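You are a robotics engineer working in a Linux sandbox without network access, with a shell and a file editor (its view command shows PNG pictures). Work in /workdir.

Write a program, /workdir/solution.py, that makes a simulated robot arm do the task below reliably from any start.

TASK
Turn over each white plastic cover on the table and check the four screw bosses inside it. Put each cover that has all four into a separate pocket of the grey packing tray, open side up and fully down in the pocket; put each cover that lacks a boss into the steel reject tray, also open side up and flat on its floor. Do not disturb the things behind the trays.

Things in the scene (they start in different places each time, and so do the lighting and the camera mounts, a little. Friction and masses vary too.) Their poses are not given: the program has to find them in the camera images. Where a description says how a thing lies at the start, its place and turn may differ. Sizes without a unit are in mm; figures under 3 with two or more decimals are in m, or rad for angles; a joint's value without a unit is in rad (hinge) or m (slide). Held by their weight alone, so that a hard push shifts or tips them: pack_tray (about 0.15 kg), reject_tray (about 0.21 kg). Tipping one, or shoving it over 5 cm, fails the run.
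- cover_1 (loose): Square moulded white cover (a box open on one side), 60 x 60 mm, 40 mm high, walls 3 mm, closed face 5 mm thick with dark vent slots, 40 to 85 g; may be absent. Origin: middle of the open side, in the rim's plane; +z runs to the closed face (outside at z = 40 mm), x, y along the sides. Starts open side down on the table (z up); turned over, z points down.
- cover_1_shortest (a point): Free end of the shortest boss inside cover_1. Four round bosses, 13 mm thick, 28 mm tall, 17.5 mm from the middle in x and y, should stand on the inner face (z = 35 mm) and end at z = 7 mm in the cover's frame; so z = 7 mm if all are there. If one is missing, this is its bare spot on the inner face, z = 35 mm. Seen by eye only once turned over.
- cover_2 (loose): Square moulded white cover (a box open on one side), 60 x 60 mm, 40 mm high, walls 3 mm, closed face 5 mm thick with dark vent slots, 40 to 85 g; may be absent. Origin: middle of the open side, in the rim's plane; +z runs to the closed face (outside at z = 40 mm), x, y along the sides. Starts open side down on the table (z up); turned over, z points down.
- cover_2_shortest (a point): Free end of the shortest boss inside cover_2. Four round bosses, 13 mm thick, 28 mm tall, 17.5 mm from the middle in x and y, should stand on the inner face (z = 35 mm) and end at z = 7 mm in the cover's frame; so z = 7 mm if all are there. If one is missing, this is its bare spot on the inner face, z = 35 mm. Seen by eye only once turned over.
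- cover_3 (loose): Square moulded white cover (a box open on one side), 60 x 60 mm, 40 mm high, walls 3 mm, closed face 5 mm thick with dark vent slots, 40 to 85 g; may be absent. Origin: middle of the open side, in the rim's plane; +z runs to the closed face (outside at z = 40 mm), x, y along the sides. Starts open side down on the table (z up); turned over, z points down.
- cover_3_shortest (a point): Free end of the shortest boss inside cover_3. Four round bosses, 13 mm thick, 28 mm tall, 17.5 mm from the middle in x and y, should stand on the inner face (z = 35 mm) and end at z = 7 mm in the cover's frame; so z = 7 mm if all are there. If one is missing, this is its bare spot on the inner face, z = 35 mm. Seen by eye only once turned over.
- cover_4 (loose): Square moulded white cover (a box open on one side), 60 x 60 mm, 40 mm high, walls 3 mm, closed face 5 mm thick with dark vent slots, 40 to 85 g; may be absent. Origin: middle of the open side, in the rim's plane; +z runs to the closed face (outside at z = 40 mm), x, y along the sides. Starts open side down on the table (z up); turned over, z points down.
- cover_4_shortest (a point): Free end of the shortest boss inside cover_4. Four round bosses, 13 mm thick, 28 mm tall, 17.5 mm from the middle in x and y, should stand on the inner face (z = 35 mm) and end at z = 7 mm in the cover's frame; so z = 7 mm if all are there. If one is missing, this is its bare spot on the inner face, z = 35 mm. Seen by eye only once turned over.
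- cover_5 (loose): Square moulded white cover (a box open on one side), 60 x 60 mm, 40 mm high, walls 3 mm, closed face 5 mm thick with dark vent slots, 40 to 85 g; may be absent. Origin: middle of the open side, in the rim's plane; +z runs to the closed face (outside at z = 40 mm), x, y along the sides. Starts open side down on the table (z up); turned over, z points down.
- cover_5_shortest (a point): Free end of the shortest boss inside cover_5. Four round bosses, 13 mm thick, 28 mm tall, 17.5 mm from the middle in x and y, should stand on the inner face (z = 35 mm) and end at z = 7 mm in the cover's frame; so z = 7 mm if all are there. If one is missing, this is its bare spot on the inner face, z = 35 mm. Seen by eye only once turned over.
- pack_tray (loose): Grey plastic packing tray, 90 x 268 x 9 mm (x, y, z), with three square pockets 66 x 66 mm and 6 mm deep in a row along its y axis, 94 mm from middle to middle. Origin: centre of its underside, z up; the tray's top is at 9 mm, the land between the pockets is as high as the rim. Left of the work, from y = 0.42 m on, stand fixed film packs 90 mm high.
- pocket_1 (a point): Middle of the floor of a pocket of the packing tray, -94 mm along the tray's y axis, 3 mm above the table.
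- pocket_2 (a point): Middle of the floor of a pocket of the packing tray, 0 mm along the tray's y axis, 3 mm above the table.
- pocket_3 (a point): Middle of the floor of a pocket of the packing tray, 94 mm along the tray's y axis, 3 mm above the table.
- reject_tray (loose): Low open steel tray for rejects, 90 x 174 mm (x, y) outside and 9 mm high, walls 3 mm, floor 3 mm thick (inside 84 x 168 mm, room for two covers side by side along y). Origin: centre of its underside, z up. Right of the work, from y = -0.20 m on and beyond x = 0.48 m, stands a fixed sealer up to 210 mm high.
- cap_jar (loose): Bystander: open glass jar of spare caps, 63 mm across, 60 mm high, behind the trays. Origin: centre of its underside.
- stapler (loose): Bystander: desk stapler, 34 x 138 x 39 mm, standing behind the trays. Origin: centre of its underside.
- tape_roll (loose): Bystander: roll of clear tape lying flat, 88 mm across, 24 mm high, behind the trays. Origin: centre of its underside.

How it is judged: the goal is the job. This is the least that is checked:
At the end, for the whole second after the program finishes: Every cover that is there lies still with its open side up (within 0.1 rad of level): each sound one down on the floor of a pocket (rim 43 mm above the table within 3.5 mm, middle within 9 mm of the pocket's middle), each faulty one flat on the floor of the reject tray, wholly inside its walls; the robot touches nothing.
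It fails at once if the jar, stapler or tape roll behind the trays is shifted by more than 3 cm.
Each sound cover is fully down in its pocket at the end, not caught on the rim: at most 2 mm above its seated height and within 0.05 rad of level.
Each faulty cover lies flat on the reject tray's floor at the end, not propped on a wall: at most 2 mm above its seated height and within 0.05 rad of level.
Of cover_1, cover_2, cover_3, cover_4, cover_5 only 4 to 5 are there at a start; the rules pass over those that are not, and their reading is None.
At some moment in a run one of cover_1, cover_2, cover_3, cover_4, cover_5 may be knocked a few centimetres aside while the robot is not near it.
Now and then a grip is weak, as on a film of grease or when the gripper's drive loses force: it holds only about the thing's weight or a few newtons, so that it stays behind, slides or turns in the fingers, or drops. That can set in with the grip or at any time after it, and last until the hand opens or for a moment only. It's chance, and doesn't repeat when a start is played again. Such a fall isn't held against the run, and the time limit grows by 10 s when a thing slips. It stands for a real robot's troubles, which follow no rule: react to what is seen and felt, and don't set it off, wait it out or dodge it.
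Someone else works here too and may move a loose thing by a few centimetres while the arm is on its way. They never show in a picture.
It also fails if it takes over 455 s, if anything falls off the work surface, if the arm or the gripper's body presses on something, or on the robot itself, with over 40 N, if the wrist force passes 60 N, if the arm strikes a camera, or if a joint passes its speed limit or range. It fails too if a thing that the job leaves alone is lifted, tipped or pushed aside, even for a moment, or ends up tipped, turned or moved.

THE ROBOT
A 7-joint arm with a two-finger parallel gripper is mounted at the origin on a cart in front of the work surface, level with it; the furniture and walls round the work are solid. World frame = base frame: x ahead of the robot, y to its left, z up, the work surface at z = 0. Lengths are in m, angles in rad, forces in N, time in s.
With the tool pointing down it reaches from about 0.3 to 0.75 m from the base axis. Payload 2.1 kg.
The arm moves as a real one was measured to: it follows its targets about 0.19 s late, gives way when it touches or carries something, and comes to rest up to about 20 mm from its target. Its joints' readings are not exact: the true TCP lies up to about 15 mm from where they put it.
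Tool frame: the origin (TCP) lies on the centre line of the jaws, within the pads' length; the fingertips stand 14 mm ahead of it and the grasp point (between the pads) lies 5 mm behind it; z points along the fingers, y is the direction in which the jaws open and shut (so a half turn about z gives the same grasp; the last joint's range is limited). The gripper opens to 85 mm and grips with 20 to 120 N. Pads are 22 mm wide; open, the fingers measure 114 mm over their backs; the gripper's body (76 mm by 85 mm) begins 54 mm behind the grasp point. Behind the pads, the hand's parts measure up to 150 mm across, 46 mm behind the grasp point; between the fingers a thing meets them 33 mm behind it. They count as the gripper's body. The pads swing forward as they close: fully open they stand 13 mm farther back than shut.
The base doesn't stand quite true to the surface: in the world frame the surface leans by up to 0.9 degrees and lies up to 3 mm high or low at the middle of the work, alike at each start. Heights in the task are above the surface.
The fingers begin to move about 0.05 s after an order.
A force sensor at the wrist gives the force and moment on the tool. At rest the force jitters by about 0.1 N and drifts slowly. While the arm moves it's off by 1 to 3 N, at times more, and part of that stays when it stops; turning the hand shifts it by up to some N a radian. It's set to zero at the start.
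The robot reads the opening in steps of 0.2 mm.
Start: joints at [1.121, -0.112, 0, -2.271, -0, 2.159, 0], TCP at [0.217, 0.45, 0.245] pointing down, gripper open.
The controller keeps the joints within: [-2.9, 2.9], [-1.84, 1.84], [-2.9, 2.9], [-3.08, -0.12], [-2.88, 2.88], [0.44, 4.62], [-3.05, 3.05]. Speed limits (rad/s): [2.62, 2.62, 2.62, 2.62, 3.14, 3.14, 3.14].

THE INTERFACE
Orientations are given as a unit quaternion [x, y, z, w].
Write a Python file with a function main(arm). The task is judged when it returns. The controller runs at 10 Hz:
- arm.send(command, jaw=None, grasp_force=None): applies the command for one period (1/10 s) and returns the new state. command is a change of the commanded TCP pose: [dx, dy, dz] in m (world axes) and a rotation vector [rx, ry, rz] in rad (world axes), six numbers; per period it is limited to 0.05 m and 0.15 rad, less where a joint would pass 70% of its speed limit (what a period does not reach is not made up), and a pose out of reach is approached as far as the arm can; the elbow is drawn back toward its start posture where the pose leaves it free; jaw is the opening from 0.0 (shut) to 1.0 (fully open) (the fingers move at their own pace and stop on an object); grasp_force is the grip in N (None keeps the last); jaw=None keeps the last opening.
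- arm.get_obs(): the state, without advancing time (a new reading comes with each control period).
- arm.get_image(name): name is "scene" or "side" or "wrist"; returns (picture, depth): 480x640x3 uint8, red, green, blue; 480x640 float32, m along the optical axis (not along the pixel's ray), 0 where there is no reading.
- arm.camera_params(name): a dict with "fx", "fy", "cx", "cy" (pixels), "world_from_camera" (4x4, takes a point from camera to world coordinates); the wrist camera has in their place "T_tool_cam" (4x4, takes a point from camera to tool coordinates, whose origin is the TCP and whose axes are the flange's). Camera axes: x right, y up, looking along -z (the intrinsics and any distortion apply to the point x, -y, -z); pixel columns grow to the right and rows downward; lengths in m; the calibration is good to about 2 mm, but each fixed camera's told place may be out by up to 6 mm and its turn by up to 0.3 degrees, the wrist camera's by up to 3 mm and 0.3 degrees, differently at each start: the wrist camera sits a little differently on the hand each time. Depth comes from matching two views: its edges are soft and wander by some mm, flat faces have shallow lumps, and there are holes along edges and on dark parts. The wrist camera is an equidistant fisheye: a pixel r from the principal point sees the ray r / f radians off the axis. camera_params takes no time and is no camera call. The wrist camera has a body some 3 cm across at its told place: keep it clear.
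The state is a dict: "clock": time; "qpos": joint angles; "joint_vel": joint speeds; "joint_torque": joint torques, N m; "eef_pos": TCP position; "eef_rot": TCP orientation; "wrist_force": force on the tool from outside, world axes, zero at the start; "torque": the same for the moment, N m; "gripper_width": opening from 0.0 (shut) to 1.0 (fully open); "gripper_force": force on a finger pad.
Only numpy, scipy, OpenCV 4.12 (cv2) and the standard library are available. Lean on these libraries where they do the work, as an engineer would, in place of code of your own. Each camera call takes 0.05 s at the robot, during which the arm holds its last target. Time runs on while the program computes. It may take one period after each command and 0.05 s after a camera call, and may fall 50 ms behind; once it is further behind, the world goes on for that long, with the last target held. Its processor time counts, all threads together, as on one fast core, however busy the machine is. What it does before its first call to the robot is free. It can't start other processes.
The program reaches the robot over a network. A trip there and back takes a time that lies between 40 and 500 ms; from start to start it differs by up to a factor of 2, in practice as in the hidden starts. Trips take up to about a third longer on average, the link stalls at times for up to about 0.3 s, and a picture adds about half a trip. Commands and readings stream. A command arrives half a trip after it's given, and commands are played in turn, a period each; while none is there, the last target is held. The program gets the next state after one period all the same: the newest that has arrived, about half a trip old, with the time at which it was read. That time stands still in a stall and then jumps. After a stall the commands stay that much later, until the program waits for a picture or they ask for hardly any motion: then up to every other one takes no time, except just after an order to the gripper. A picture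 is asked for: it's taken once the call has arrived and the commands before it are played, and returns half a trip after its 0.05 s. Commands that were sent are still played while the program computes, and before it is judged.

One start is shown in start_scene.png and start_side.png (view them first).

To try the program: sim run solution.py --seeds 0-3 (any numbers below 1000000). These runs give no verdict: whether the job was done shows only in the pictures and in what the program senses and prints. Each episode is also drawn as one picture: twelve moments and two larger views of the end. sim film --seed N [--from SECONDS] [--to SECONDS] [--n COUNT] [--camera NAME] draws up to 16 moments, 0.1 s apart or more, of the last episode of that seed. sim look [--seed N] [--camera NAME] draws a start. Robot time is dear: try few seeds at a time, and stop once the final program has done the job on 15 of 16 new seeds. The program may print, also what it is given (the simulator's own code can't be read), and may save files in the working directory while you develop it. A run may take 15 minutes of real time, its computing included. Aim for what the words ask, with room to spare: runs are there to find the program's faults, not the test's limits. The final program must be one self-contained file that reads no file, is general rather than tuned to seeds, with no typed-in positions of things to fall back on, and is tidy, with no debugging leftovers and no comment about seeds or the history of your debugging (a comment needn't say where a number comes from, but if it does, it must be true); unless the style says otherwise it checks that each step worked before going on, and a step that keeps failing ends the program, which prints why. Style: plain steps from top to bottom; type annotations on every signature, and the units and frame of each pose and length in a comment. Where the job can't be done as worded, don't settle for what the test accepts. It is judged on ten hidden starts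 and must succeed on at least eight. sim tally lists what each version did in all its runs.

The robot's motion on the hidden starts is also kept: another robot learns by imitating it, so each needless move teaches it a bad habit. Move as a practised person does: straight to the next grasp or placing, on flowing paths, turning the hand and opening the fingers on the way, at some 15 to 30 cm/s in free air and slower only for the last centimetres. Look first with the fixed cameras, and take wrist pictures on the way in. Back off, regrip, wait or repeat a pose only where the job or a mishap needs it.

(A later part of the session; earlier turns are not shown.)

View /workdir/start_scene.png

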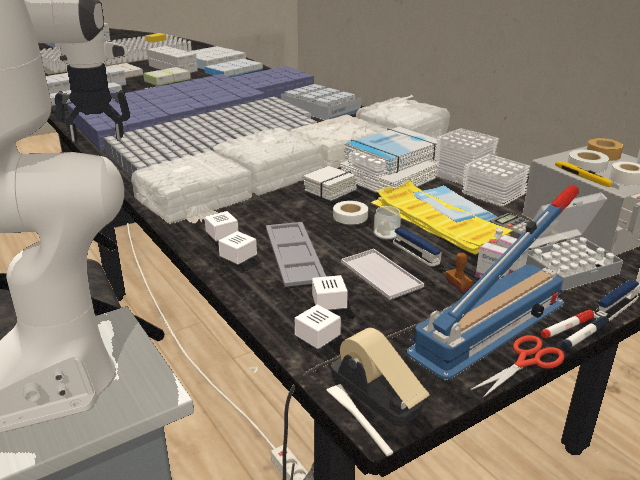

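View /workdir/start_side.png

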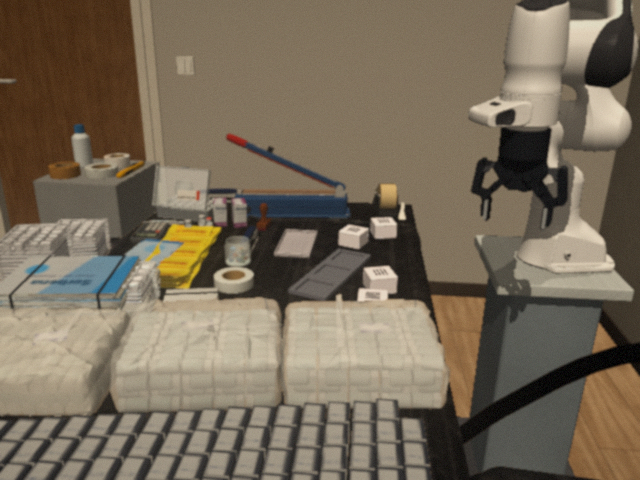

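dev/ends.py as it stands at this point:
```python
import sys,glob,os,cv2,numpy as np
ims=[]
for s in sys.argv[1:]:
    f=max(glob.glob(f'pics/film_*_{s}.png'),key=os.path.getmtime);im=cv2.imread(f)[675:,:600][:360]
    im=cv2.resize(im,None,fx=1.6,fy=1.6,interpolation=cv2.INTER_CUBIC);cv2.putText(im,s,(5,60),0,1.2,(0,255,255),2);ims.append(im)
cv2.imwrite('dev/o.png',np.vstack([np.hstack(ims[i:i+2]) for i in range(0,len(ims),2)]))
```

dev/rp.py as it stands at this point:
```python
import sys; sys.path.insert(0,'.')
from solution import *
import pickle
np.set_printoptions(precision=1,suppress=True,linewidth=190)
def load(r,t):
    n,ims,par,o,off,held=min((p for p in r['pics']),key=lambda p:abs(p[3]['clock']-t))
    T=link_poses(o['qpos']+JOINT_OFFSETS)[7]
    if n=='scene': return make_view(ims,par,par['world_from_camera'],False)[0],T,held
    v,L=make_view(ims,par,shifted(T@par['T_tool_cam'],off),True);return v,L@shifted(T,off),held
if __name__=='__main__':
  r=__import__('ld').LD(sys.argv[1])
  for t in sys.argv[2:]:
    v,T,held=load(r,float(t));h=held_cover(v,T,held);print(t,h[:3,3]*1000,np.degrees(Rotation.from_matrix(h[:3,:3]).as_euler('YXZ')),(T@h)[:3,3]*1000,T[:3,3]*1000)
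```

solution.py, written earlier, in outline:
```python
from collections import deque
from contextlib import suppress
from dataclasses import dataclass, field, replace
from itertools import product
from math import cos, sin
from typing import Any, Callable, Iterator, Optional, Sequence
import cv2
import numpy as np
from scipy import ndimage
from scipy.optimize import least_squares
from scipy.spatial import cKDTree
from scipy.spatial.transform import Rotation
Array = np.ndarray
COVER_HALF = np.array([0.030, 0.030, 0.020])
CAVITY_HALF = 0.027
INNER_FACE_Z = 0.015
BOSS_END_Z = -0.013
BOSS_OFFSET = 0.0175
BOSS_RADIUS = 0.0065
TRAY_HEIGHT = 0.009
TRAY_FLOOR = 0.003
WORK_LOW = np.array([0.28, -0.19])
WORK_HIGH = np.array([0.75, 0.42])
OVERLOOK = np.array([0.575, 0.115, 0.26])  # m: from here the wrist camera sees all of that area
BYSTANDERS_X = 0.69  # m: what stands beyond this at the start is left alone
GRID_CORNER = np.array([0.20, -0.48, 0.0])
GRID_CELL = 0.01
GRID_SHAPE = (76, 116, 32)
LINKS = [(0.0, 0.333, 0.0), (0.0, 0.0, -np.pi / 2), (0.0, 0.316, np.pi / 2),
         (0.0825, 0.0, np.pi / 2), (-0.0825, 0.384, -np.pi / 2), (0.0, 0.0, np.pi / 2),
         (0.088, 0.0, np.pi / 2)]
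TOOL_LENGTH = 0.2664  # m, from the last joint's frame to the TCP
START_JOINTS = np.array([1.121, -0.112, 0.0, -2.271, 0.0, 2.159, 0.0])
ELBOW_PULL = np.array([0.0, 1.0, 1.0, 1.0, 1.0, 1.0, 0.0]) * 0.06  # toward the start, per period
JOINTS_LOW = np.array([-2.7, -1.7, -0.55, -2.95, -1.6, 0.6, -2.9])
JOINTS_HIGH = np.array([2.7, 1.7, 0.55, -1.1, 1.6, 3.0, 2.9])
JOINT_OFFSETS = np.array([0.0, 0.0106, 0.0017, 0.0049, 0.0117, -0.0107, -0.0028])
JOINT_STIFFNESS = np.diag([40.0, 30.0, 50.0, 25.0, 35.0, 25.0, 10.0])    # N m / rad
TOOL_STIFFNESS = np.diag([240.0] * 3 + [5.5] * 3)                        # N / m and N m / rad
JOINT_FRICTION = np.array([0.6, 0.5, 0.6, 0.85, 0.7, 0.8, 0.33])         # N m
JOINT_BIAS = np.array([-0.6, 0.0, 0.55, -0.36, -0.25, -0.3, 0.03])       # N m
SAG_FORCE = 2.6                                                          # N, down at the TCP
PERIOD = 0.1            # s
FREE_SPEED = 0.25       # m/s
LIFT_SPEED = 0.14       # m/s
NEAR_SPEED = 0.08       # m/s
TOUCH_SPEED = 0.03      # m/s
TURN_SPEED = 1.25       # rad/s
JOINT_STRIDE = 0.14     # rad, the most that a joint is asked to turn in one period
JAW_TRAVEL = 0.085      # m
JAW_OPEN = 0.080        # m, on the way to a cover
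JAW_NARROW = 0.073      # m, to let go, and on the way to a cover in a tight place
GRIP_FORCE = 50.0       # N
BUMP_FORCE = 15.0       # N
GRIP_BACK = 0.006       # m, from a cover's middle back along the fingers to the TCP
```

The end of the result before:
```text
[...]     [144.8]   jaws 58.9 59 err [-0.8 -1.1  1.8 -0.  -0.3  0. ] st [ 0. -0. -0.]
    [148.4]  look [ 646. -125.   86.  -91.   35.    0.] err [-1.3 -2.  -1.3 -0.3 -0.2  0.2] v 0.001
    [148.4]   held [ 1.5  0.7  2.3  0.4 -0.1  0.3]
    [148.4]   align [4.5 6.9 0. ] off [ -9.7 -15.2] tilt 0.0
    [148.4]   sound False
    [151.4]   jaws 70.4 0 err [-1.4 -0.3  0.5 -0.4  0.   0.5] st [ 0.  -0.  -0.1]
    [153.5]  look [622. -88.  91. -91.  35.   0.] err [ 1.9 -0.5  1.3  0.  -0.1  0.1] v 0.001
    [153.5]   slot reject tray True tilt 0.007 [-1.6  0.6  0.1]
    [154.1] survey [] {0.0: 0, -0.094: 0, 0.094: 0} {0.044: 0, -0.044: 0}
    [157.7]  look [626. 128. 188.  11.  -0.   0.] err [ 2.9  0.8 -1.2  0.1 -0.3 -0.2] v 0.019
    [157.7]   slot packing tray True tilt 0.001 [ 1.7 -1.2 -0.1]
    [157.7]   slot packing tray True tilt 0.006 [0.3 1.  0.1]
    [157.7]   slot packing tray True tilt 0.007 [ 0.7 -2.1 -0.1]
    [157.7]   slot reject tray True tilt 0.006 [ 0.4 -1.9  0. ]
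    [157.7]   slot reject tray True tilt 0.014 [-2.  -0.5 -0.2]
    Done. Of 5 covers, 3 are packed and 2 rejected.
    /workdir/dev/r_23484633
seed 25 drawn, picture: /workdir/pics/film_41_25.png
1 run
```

```bash
cd /workdir && rm dev/r_*; cat > dev/inj.py <<'E'

_n={'low':0,'hov':0}
_lr=lower_and_release
def lower_and_release(hand,spot):
    if spot.tray:
        _n['low']+=1
        if _n['low']==1:
            _p('INJECT misaim'); spot=replace(spot,middle=spot.middle+[0.009,0.007])
        if _n['low']==3:
            _p('INJECT drop at hover'); hand.jaw=0.08
        if _n['low']==5:
            _p('INJECT two mishaps'); _n['hov']=1; raise Mishap('fake')
        if _n['low']==7:
            _p('INJECT drop on rim'); hand.move([(shifted(spot.tool(hand.held),np.array([-.014,.012,.02])),.1)]); hand.jaw=0.08
    return _lr(hand,spot)
_ho=hover_over_spot
def hover_over_spot(h,w,c):
    if _n['hov']: _n['hov']=0; raise Mishap('fake 2')
    return _ho(h,w,c)
E
cat solution.py dev/tail.py dev/inj.py > dev/run.py; sim run dev/run.py --seeds 15-16 > dev/out4.txt;  grep -vE '^\s+\[[0-9.]+\]  +(look|jaws|align|held|sound)' dev/out4.txt | sed 's/array//g' | cut -c1-240
```

```text
seed 15: ran (167.29 s, 5.34 s of it while the program computed)
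  peaks (forces smoothed over 0.04 s; joint_speed as a share of its limit): {'wrist_N': 6.53, 'joint_speed': 0.44}; upsets: ['cover_3 knocked at 37.6 s']
  printed:
    [0.3] first [([ 460., -116.]), ([514.,  16.]), ([511., 218.]), ([381., 287.])] [639. 251.] [666.3 -72. ]
    [27.3] INJECT misaim
    30 s: the cover is caught on something.
    [32.5] survey [('down', ([ 460., -114.,   20.])), ('down', ([516.,  15.,  20.])), ('down', ([512., 217.,  20.]))] {} {}
    [39.1]   slot reject tray True tilt 0.006 [1.1 1.2 0. ]
    [39.7] survey [('down', ([ 524., -149.,   20.])), ('down', ([514.,  14.,  20.])), ('down', ([512., 217.,  20.]))] {} {0.044: 0}
    [61.6] INJECT drop at hover
    62 s: the cover slipped out of the fingers.
    [64.0] survey [('down', ([ 524., -150.,   20.])), ('down', ([511., 217.,  20.])), ('down', ([612., 212.,  20.]))] {} {0.044: 0}
    [69.1]   slot packing tray False tilt 0.012 [-26.4  28.1  -6. ]
    [79.7]   slot packing tray True tilt 0.0 [ 0.5 -1.2 -0. ]
    [80.2] survey [('down', ([ 524., -150.,   20.])), ('down', ([513., 217.,  20.]))] {0.0: 0} {0.044: 0}
    [102.0] INJECT two mishaps
    102 s: fake.
    [103.9] survey [('down', ([ 524., -150.,   20.]))] {0.0: 0} {0.044: 0}
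    104 s: fake 2.
    [108.1] survey [('down', ([ 524., -150.,   20.]))] {0.0: 0} {0.044: 0}
    [117.0]   slot packing tray True tilt 0.003 [ 0.8 -1.2  0. ]
    [117.4] survey [('down', ([ 523., -151.,   20.]))] {0.0: 0, -0.094: 0} {0.044: 0}
    [142.5] INJECT drop on rim
    144 s: the cover slipped out of the fingers.
    [146.9] survey [('down', ([618., 348.,  20.]))] {0.0: 0, -0.094: 0} {0.044: 0}
    [152.4]   slot packing tray False tilt 0.002 [-20.1 -14.8  -6. ]
    [162.4]   slot packing tray True tilt 0.008 [-0.5  0.6  0. ]
    [162.9] survey [] {0.0: 0, -0.094: 0, 0.094: 0} {0.044: 0}
    [165.2]   slot packing tray True tilt 0.01 [ 1.3 -1.3  0. ]
    [165.2]   slot packing tray True tilt 0.014 [0.9 0.1 0.1]
    [165.2]   slot packing tray True tilt 0.004 [ 0.  -1.  -0.1]
    [165.2]   slot reject tray True tilt 0.004 [0.9 1.5 0.1]
    Done. Of 4 covers, 3 are packed and 1 rejected.
    /workdir/dev/r_23771774
seed 16: ran (186.56 s, 5.97 s of it while the program computed)
  peaks (forces smoothed over 0.04 s; joint_speed as a share of its limit): {'wrist_N': 8.1, 'joint_speed': 0.46}; upsets: ['cover_1 was moved 20 mm at 1.4 s']
  printed:
    [0.3] first [([ 422., -127.]), ([431.,   2.]), ([475., 249.]), ([409., 126.]), ([382., 341.])] [608.8 266.7] [566.6 -49.8]
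    [23.2] INJECT misaim
    28 s: the cover is caught on something.
    [29.7] survey [('down', ([ 422., -127.,   20.])), ('down', ([432.,   2.,  20.])), ('down', ([476., 248.,  20.])), ('down', ([410., 127.,  20.]))] {} {}
    [37.6]   slot packing tray True tilt 0.003 [ 0.  -2.3  0.1]
    [38.1] survey [('down', ([431.,   2.,  20.])), ('down', ([ 422., -128.,   20.])), ('down', ([475., 249.,  20.])), ('down', ([409., 126.,  20.]))] {-0.094: 0} {}
    [59.3] INJECT drop at hover
    60 s: the cover slipped out of the fingers.
    [61.5] survey [('down', ([ 422., -128.,   20.])), ('down', ([431.,   2.,  20.])), ('down', ([547.,  43.,  20.])), ('down', ([410., 125.,  20.]))] {-0.094: 0} {}
    [66.9]   slot reject tray False tilt 0.265 [ -8.1 -56.7  -4.1]
    [75.3]   slot reject tray True tilt 0.007 [ 0.5 -0.1  0.1]
    [75.7] survey [('down', ([430.,   3.,  20.])), ('down', ([ 422., -128.,   20.])), ('down', ([410., 126.,  20.]))] {-0.094: 0} {0.044: 0}
    [97.9] INJECT two mishaps
    98 s: fake.
    [99.8] survey [('down', ([ 422., -128.,   20.])), ('down', ([410., 126.,  20.]))] {-0.094: 0} {0.044: 0}
    100 s: fake 2.
    [103.9] survey [('down', ([ 423., -128.,   20.])), ('down', ([410., 126.,  20.]))] {-0.094: 0} {0.044: 0}
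    [111.8]   slot reject tray True tilt 0.006 [1.1 1.  0.1]
    [112.2] survey [('down', ([ 421., -127.,   20.])), ('down', ([411., 126.,  20.]))] {-0.094: 0} {0.044: 0, -0.044: 0}
    [134.9] INJECT drop on rim
    136 s: the cover slipped out of the fingers.
    [138.5] survey [('down', ([ 422., -128.,   20.])), ('down', ([590., 272.,  20.]))] {-0.094: 0} {0.044: 0, -0.044: 0}
    [143.5]   slot packing tray False tilt 0.002 [-18.7 -15.6  -5.9]
    [152.7]   slot packing tray True tilt 0.002 [0.2 0.2 0. ]
    [153.2] survey [('down', ([ 423., -128.,   20.]))] {-0.094: 0, 0.0: 0} {0.044: 0, -0.044: 0}
    [181.1]   slot packing tray True tilt 0.007 [ 0.6 -1.   0.1]
    [181.5] survey [] {-0.094: 0, 0.0: 0, 0.094: 0} {0.044: 0, -0.044: 0}
    [184.6]   slot packing tray True tilt 0.009 [ 0.2 -2.5  0.1]
    [184.6]   slot packing tray True tilt 0.002 [ 0.3 -0.2  0. ]
    [184.6]   slot packing tray True tilt 0.013 [1.7 1.2 0.1]
    [184.6]   slot reject tray True tilt 0.005 [-0.5 -2.6  0. ]
    [184.6]   slot reject tray True tilt 0.008 [ 0.5  1.3 -0.2]
    Done. Of 5 covers, 3 are packed and 2 rejected.
    /workdir/dev/r_23779342
seed 15 drawn, picture: /workdir/pics/film_43_15.png
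seed 16 drawn, picture: /workdir/pics/film_43_16.png
2 run
```

```bash
cd /workdir && rm dev/r_*; md5sum solution.py; sim run solution.py --seeds 28-31 | tee dev/f3.txt; python3 dev/ends.py 28 29 30 31
```

View /workdir/dev/o.png

```text
5444db0357e93ef814e9c620979d6c06  solution.py
seed 28: ran (122.02 s, 3.43 s of it while the program computed)
  peaks (forces smoothed over 0.04 s; joint_speed as a share of its limit): {'wrist_N': 6.22, 'joint_speed': 0.43}; upsets: ['cover_4 knocked at 33.1 s']
  printed:
    Done. Of 4 covers, 3 are packed and 1 rejected.
seed 29: ran (119.16 s, 3.13 s of it while the program computed)
  peaks (forces smoothed over 0.04 s; joint_speed as a share of its limit): {'wrist_N': 5.96, 'joint_speed': 0.42}; upsets: ['cover_3 knocked at 25.1 s']
  printed:
    Done. Of 4 covers, 3 are packed and 1 rejected.
seed 30: ran (132.35 s, 3.25 s of it while the program computed)
  peaks (forces smoothed over 0.04 s; joint_speed as a share of its limit): {'wrist_N': 6.96, 'joint_speed': 0.42}
  printed:
    Done. Of 4 covers, 2 are packed and 2 rejected.
seed 31: ran (132.22 s, 2.86 s of it while the program computed)
  peaks (forces smoothed over 0.04 s; joint_speed as a share of its limit): {'wrist_N': 7.4, 'joint_speed': 0.44}; upsets: ['cover_1 was moved 18 mm at 10.6 s', 'cover_4 knocked at 48.1 s']
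  printed:
    Done. Of 4 covers, 3 are packed and 1 rejected.
seed 28 drawn, picture: /workdir/pics/film_47_28.png
seed 29 drawn, picture: /workdir/pics/film_47_29.png
seed 30 drawn, picture: /workdir/pics/film_47_30.png
seed 31 drawn, picture: /workdir/pics/film_47_31.png
4 run
```

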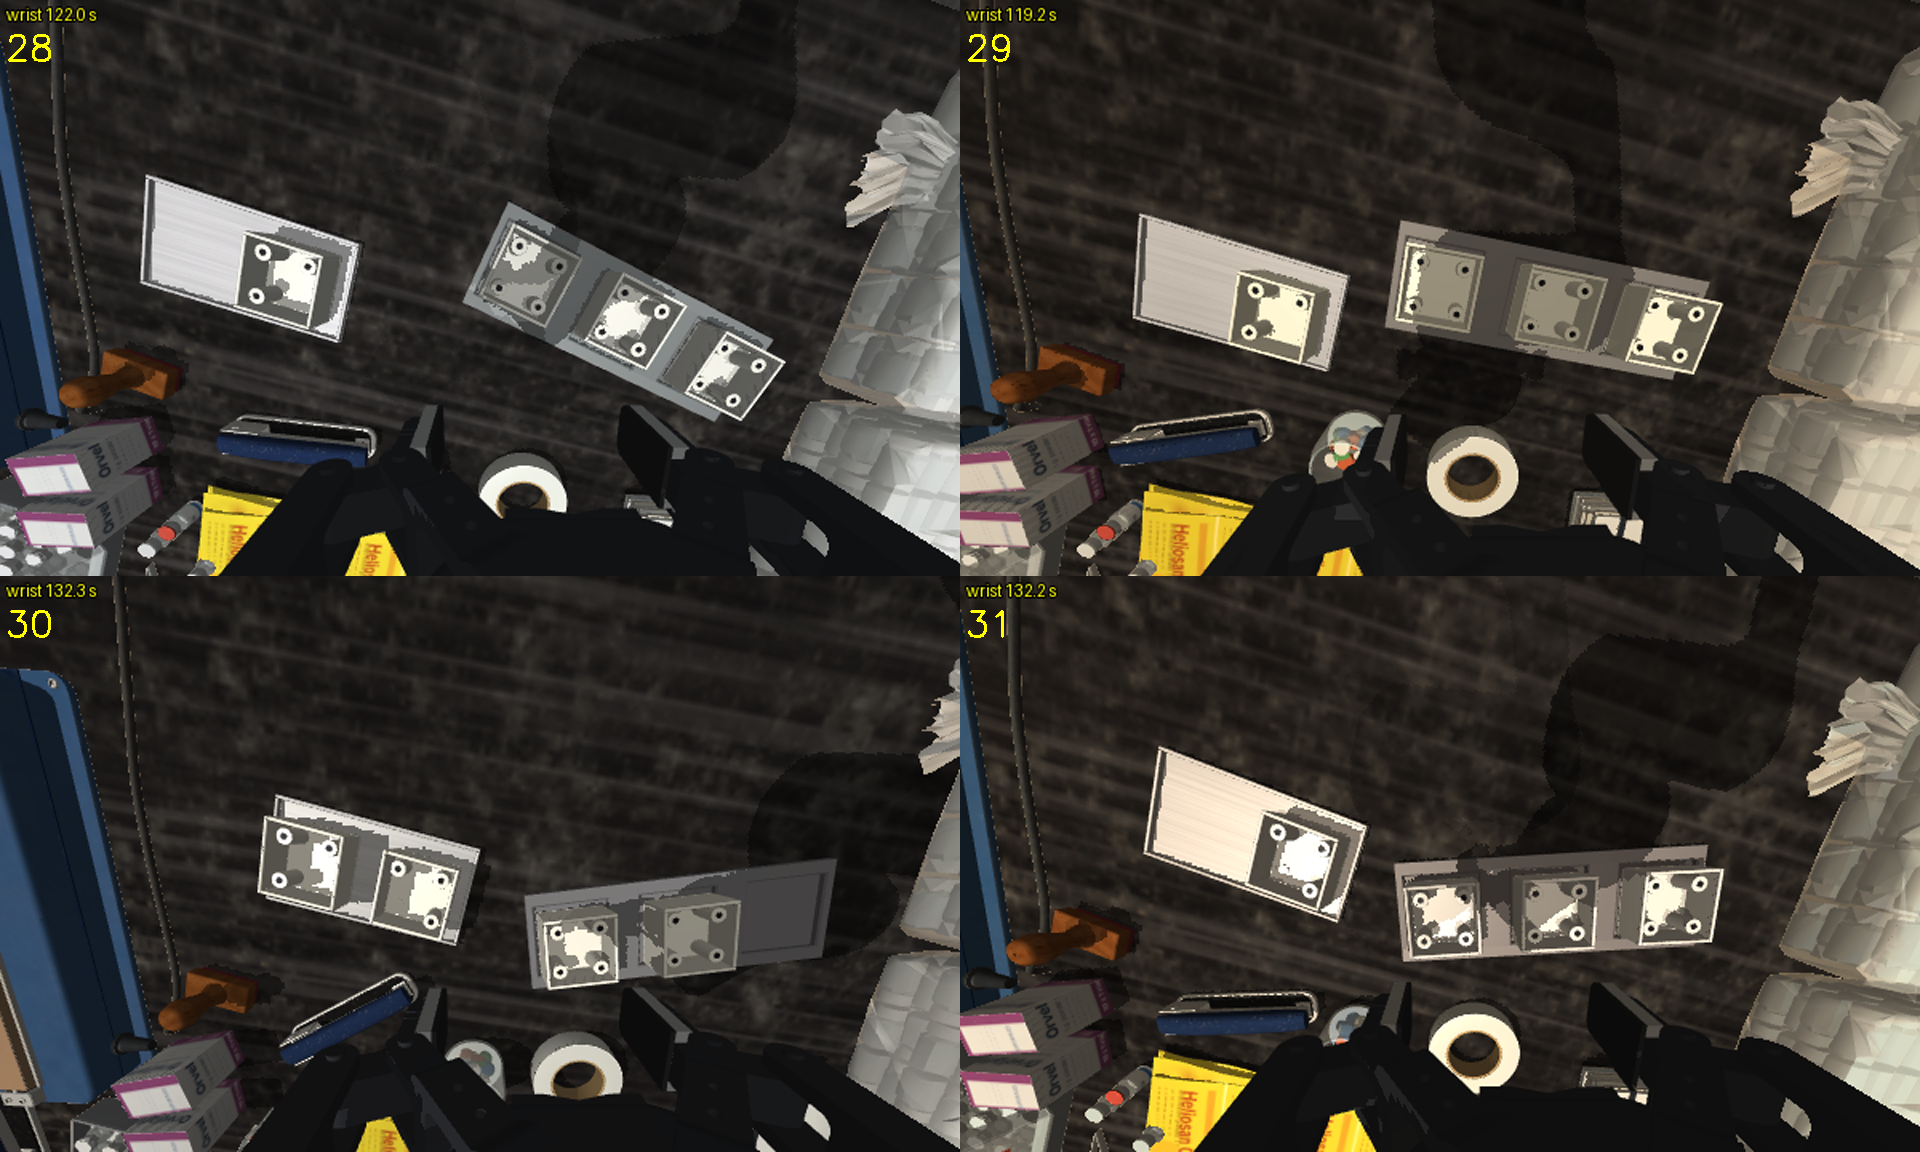

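```bash
cd /workdir && sim run solution.py --seeds 32-35 | tee dev/f4.txt; python3 dev/ends.py 32 33 34 35
```

View /workdir/dev/o.png

```text
seed 32: ran (166.97 s, 4.31 s of it while the program computed)
  peaks (forces smoothed over 0.04 s; joint_speed as a share of its limit): {'wrist_N': 7.38, 'joint_speed': 0.43}; upsets: ['cover_4 knocked at 25.4 s']
  printed:
    52 s: the cover slipped out of the fingers.
    Done. Of 5 covers, 3 are packed and 2 rejected.
seed 33: ran (154.29 s, 2.98 s of it while the program computed)
  peaks (forces smoothed over 0.04 s; joint_speed as a share of its limit): {'wrist_N': 6.39, 'joint_speed': 0.44}; upsets: ['cover_1 was moved 18 mm at 35.6 s', 'cover_1 knocked at 122.8 s']
  printed:
    Done. Of 5 covers, 3 are packed and 2 rejected.
seed 34: ran (119.62 s, 3.44 s of it while the program computed)
  peaks (forces smoothed over 0.04 s; joint_speed as a share of its limit): {'wrist_N': 6.89, 'joint_speed': 0.41}
  printed:
    24 s: the packing tray does not match what the wrist camera sees.
    28 s: the packing tray does not match what the wrist camera sees.
    36 s: the packing tray does not match what the wrist camera sees.
    45 s: the packing tray does not match what the wrist camera sees.
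    53 s: the packing tray does not match what the wrist camera sees.
    62 s: the packing tray does not match what the wrist camera sees.
    70 s: the packing tray does not match what the wrist camera sees.
    78 s: the packing tray does not match what the wrist camera sees.
    86 s: the packing tray does not match what the wrist camera sees.
    94 s: the packing tray does not match what the wrist camera sees.
    102 s: the packing tray does not match what the wrist camera sees.
    110 s: the packing tray does not match what the wrist camera sees.
    118 s: the packing tray does not match what the wrist camera sees.
    Stopped: too many mishaps. Of 4 covers, 0 are packed and 0 rejected.
seed 35: ran (157.42 s, 3.31 s of it while the program computed)
  peaks (forces smoothed over 0.04 s; joint_speed as a share of its limit): {'wrist_N': 5.83, 'joint_speed': 0.46}; upsets: ['cover_1 was moved 22 mm at 1.5 s']
  printed:
    105 s: the cover slipped out of the fingers.
    Done. Of 5 covers, 3 are packed and 2 rejected.
seed 32 drawn, picture: /workdir/pics/film_51_32.png
seed 33 drawn, picture: /workdir/pics/film_51_33.png
seed 34 drawn, picture: /workdir/pics/film_51_34.png
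seed 35 drawn, picture: /workdir/pics/film_51_35.png
4 run
```

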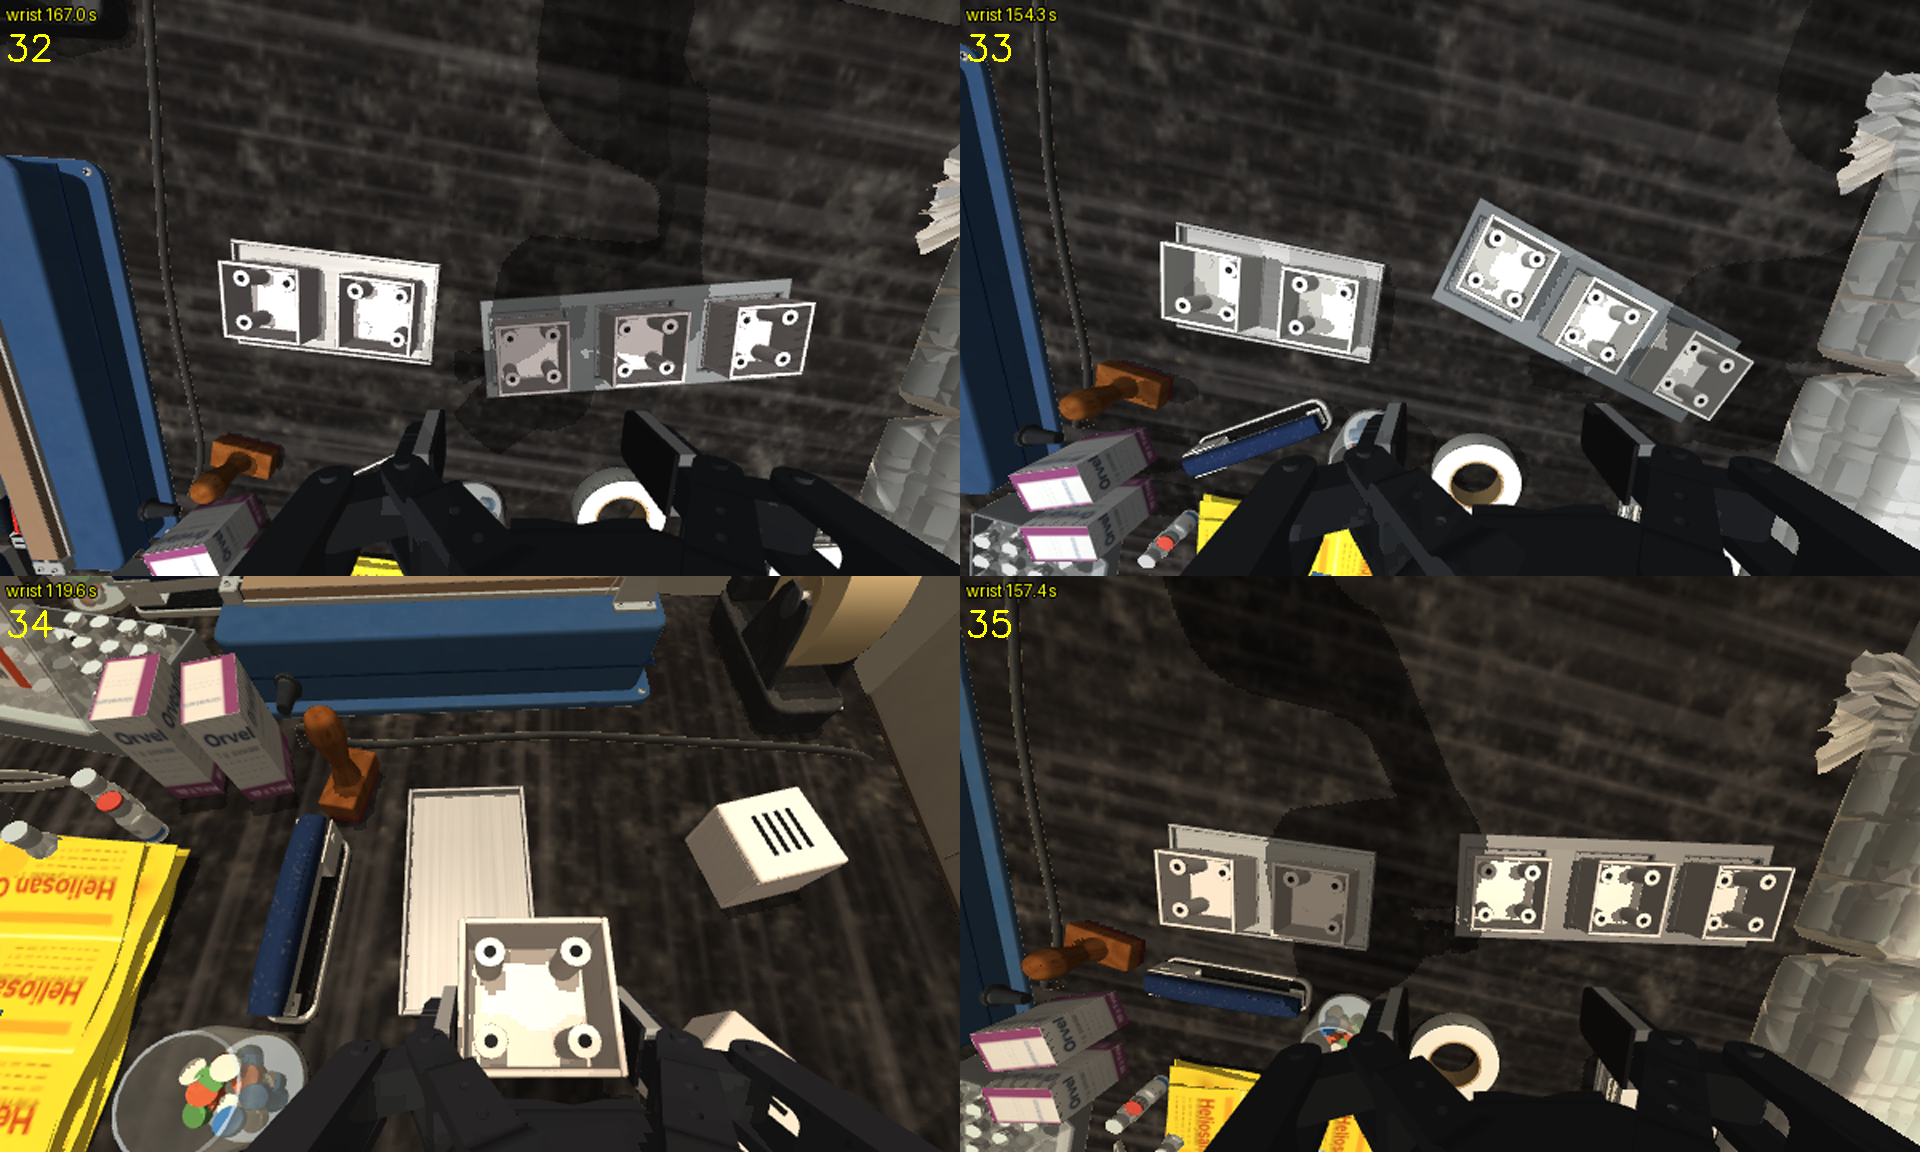

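```bash
cd /workdir && cat > dev/grab2.py <<'E'
import pickle,hashlib
def main(arm):
    o=arm.get_obs();im=arm.get_image('scene');p=arm.camera_params('scene')
    n='/workdir/dev/s_'+hashlib.md5(im[0].tobytes()).hexdigest()[:6]+'.pkl';pickle.dump((im,p,o),open(n,'wb'));print(n)
E
sim run dev/grab2.py --seeds 34 | grep dev/s_; sim run dev/grab2.py --seeds 100-139 | grep -c dev/s_; ls dev/s_*|wc -l
```

```text
    /workdir/dev/s_007ee0.pkl
40
41
```

```bash
cd /workdir && cat > dev/t14.py <<'E'
import sys,glob; sys.path.insert(0,'.'); sys.path.insert(0,'dev')
from rp import *; import solution as S
tiles=[]
for f in sorted(glob.glob('dev/s_*.pkl')):
    im,p,o=pickle.load(open(f,'rb'))
    v,L=make_view(im,p,np.asarray(p['world_from_camera']),False)
    class H:
        held=None
        def scene_view(s): return v
        def pose(s): return link_poses(o['qpos'])[7]
    w=first_survey(H())
    def sh(t):
        l=to_local(t.pose,v.points);m=(np.abs(l[:,:2])<t.half-.006).all(1)&(np.abs(l[:,2])<.016);return np.percentile(v.shade[m],[10,50,90]).round(1),m.sum()
    print(f[6:12],w.total,*[((t.pose[:2,3]*1000).round().tolist(),round(np.degrees(np.arctan2(t.pose[1,0],t.pose[0,0]))),sh(t)) for t in w.trays()],round(w.near_edge,3))
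    img=im[0][...,::-1].copy();C=L@np.asarray(p['world_from_camera'])
    def px(P):
        l=to_local(C,P);return np.c_[p['cx']+p['fx']*l[:,0]/-l[:,2],p['cy']-p['fy']*l[:,1]/-l[:,2]].round().astype(np.int32)
    for t,c in zip(w.trays(),((0,255,0),(0,0,255))):
        cv2.polylines(img,[px(to_parent(t.pose,np.array([[x*t.half[0],y*t.half[1],.005] for x,y in((1,1),(1,-1),(-1,-1),(-1,1))])))],True,c,1)
    for c in w.loose: cv2.circle(img,tuple(map(int,px(c[None,:3,3])[0])),3,(255,0,0),-1)
    t=img[180:370,180:480].copy();cv2.putText(t,f[6:12],(2,185),0,.5,(0,255,255));tiles.append(t)
while len(tiles)%6: tiles.append(tiles[0]*0)
cv2.imwrite('dev/o.png',np.vstack([np.hstack(tiles[i:i+6]) for i in range(0,len(tiles),6)]))
E
python3 dev/t14.py | sed 's/array//g; s/np.int64//g'
```

View /workdir/dev/o.png

```text
007ee0 4 ([658.0, -99.0], 6, (([0.9, 2.8, 2.9]), (1987))) ([650.0, 256.0], 18, (([1.5, 2.1, 2.1]), (891))) 0.309
02e260 5 ([660.0, 248.0], 16, (([1.7, 2.1, 2.1]), (1370))) ([649.0, -20.0], 4, (([2.7, 2.8, 2.8]), (1392))) 0.308
0a0a7e 4 ([603.0, 290.0], 24, (([1.6, 2.2, 2.2]), (1491))) ([567.0, -45.0], 0, (([2.8, 2.9, 2.9]), (1627))) 0.304
1a4e27 4 ([639.0, 290.0], 18, (([2.1, 3. , 3.1]), (1254))) ([627.0, 11.0], 0, (([2.9, 4.1, 4.1]), (1352))) 0.31
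25d9c1 5 ([615.0, 243.0], 12, (([2.1, 3.2, 3.2]), (1470))) ([655.0, -63.0], -4, (([3.5, 4. , 4. ]), (1528))) 0.31
2c5549 4 ([616.0, 244.0], -4, (([1.7, 2.8, 2.8]), (1513))) ([621.0, -21.0], -6, (([3.7, 3.8, 3.8]), (1453))) 0.311
2d1497 5 ([601.0, 275.0], 22, (([1.8, 2.8, 2.8]), (1497))) ([659.0, 10.0], 8, (([3.6, 3.7, 3.7]), (1223))) 0.309
352f6f 5 ([601.0, 247.0], -6, (([1.9, 2.8, 2.8]), (1612))) ([635.0, -29.0], 0, (([3.3, 3.7, 3.7]), (1562))) 0.307
35a0a6 4 ([602.0, 273.0], -4, (([1.9, 3.1, 3.1]), (1559))) ([635.0, 15.0], 0, (([2.6, 3.8, 3.9]), (1435))) 0.312
3a2e9a 4 ([636.0, 224.0], 14, (([1.8, 2.9, 3. ]), (1459))) ([616.0, -57.0], -8, (([3.9, 4. , 4.1]), (1497))) 0.305
3a4c67 5 ([633.0, 240.0], 22, (([1.5, 2.1, 2.2]), (1474))) ([571.0, -65.0], 0, (([2.6, 2.6, 2.7]), (1742))) 0.31
3c5e06 4 ([574.0, 278.0], 6, (([2. , 3. , 3.1]), (1550))) ([608.0, -80.0], 6, (([4.1, 4.2, 4.3]), (1693))) 0.31
471632 4 ([653.0, 205.0], 4, (([1.9, 2.7, 2.7]), (1472))) ([615.0, -76.0], 6, (([3.6, 3.7, 3.7]), (1505))) 0.309
4ad8f5 4 ([559.0, 276.0], 12, (([1.6, 2.4, 2.4]), (1532))) ([624.0, -70.0], 4, (([3. , 3.1, 3.1]), (1531))) 0.299
4fc775 5 ([633.0, 251.0], 12, (([2.5, 2.8, 2.9]), (1525))) ([576.0, -44.0], 6, (([4.2, 4.3, 4.3]), (1474))) 0.315
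5dea69 4 ([535.0, 192.0], -32, (([1.5, 2.1, 2.1]), (1832))) ([648.0, 9.0], -4, (([2.8, 2.9, 2.9]), (1398))) 0.313
5e5256 5 ([575.0, 261.0], 8, (([1.8, 2.8, 2.9]), (1588))) ([607.0, -1.0], 0, (([3.8, 3.9, 4. ]), (1500))) 0.305
6488c3 5 ([633.0, 203.0], 4, (([1.5, 2.4, 2.4]), (1568))) ([631.0, -69.0], 0, (([3.1, 3.2, 3.3]), (1550))) 0.312
66f9a3 4 ([577.0, 279.0], 14, (([1.9, 2.8, 2.9]), (1505))) ([603.0, -29.0], 0, (([3.8, 3.9, 3.9]), (1514))) 0.306
67b8d7 5 ([601.0, 272.0], 10, (([2.1, 2.9, 2.9]), (1417))) ([570.0, -69.0], -4, (([3.5, 3.6, 3.6]), (1614))) 0.304
67f388 5 ([645.0, 244.0], 16, (([2. , 2.1, 2.2]), (1382))) ([607.0, -65.0], 0, (([2.7, 2.8, 2.8]), (1495))) 0.303
687145 4 ([643.0, 264.0], 16, (([2.1, 3.1, 3.1]), (1396))) ([599.0, -9.0], 0, (([3.8, 3.9, 3.9]), (1442))) 0.313
6cfdc5 4 ([647.0, 265.0], 16, (([2.1, 3.2, 3.3]), (1502))) ([600.0, -27.0], 8, (([4.2, 4.2, 4.3]), (1495))) 0.317
755ae6 5 ([640.0, 258.0], 14, (([2. , 3.2, 3.2]), (1486))) ([659.0, -5.0], 0, (([4. , 4.1, 4.2]), (1362))) 0.313
80d04d 5 ([619.0, 293.0], 14, (([1.4, 2.4, 2.4]), (1343))) ([571.0, -45.0], 0, (([3. , 3.1, 3.1]), (1527))) 0.307
84b06b 4 ([630.0, 248.0], 8, (([1.6, 2.5, 2.5]), (1453))) ([547.0, -34.0], 6, (([3.2, 3.2, 3.2]), (1599))) 0.313
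873acb 5 ([634.0, 225.0], 10, (([1.8, 2.9, 2.9]), (1548))) ([651.0, -37.0], 0, (([3.6, 3.7, 3.7]), (1373))) 0.311
951d4c 4 ([560.0, 277.0], 10, (([1.9, 2.2, 3.1]), (1510))) ([606.0, -16.0], -4, (([2.9, 3. , 3. ]), (1412))) 0.311
a9dd54 4 ([588.0, 267.0], 28, (([1.7, 2.8, 2.9]), (1471))) ([611.0, -37.0], 0, (([3.7, 3.8, 3.8]), (1448))) 0.308
ac7a98 4 ([600.0, 289.0], 14, (([2. , 3. , 3.1]), (1405))) ([630.0, -37.0], 4, (([3.7, 3.7, 3.8]), (1500))) 0.313
ad0cbe 5 ([630.0, 251.0], 14, (([2.7, 2.8, 2.9]), (1501))) ([602.0, -39.0], 4, (([2.7, 2.8, 3.9]), (1570))) 0.312
c0d9dc 4 ([635.0, 74.0], -6, (([1.6, 4. , 4.2]), (1959))) ([644.0, 245.0], 22, (([1.7, 3.3, 3.3]), (966))) 0.313
d02563 5 ([556.0, 195.0], -6, (([2.2, 2.9, 2.9]), (1794))) ([567.0, -69.0], 0, (([3.4, 3.5, 3.6]), (1762))) 0.311
d0661a 5 ([627.0, 259.0], 0, (([1.5, 2.8, 2.8]), (1491))) ([645.0, -16.0], 6, (([3.8, 3.8, 3.9]), (1345))) 0.317
d907bc 5 ([591.0, 279.0], 0, (([2. , 2.6, 2.6]), (1473))) ([595.0, -73.0], 0, (([3.2, 3.2, 3.3]), (1638))) 0.312
daa581 5 ([583.0, 284.0], 16, (([1.5, 2.4, 2.4]), (1518))) ([617.0, -61.0], -2, (([3. , 3.1, 3.1]), (1522))) 0.314
e3da18 5 ([623.0, 245.0], 14, (([1.4, 2.3, 2.3]), (1428))) ([637.0, -29.0], 4, (([3. , 3.1, 3.1]), (1388))) 0.307
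e82544 5 ([627.0, 231.0], -2, (([1.7, 2.9, 2.9]), (1572))) ([615.0, -41.0], 0, (([3.6, 3.6, 3.7]), (1411))) 0.309
f1188b 4 ([572.0, 236.0], -8, (([1.8, 2.9, 2.9]), (1459))) ([623.0, -53.0], 0, (([3.9, 4. , 4. ]), (1452))) 0.307
fa4533 5 ([592.0, 299.0], 10, (([1.6, 2.8, 2.8]), (1449))) ([658.0, -42.0], -2, (([3.9, 3.9, 4. ]), (1458))) 0.31
fe5afa 5 ([652.0, 227.0], 14, (([2. , 2.9, 3. ]), (1391))) ([645.0, -61.0], 2, (([3.4, 3.5, 3.5]), (1497))) 0.313
```

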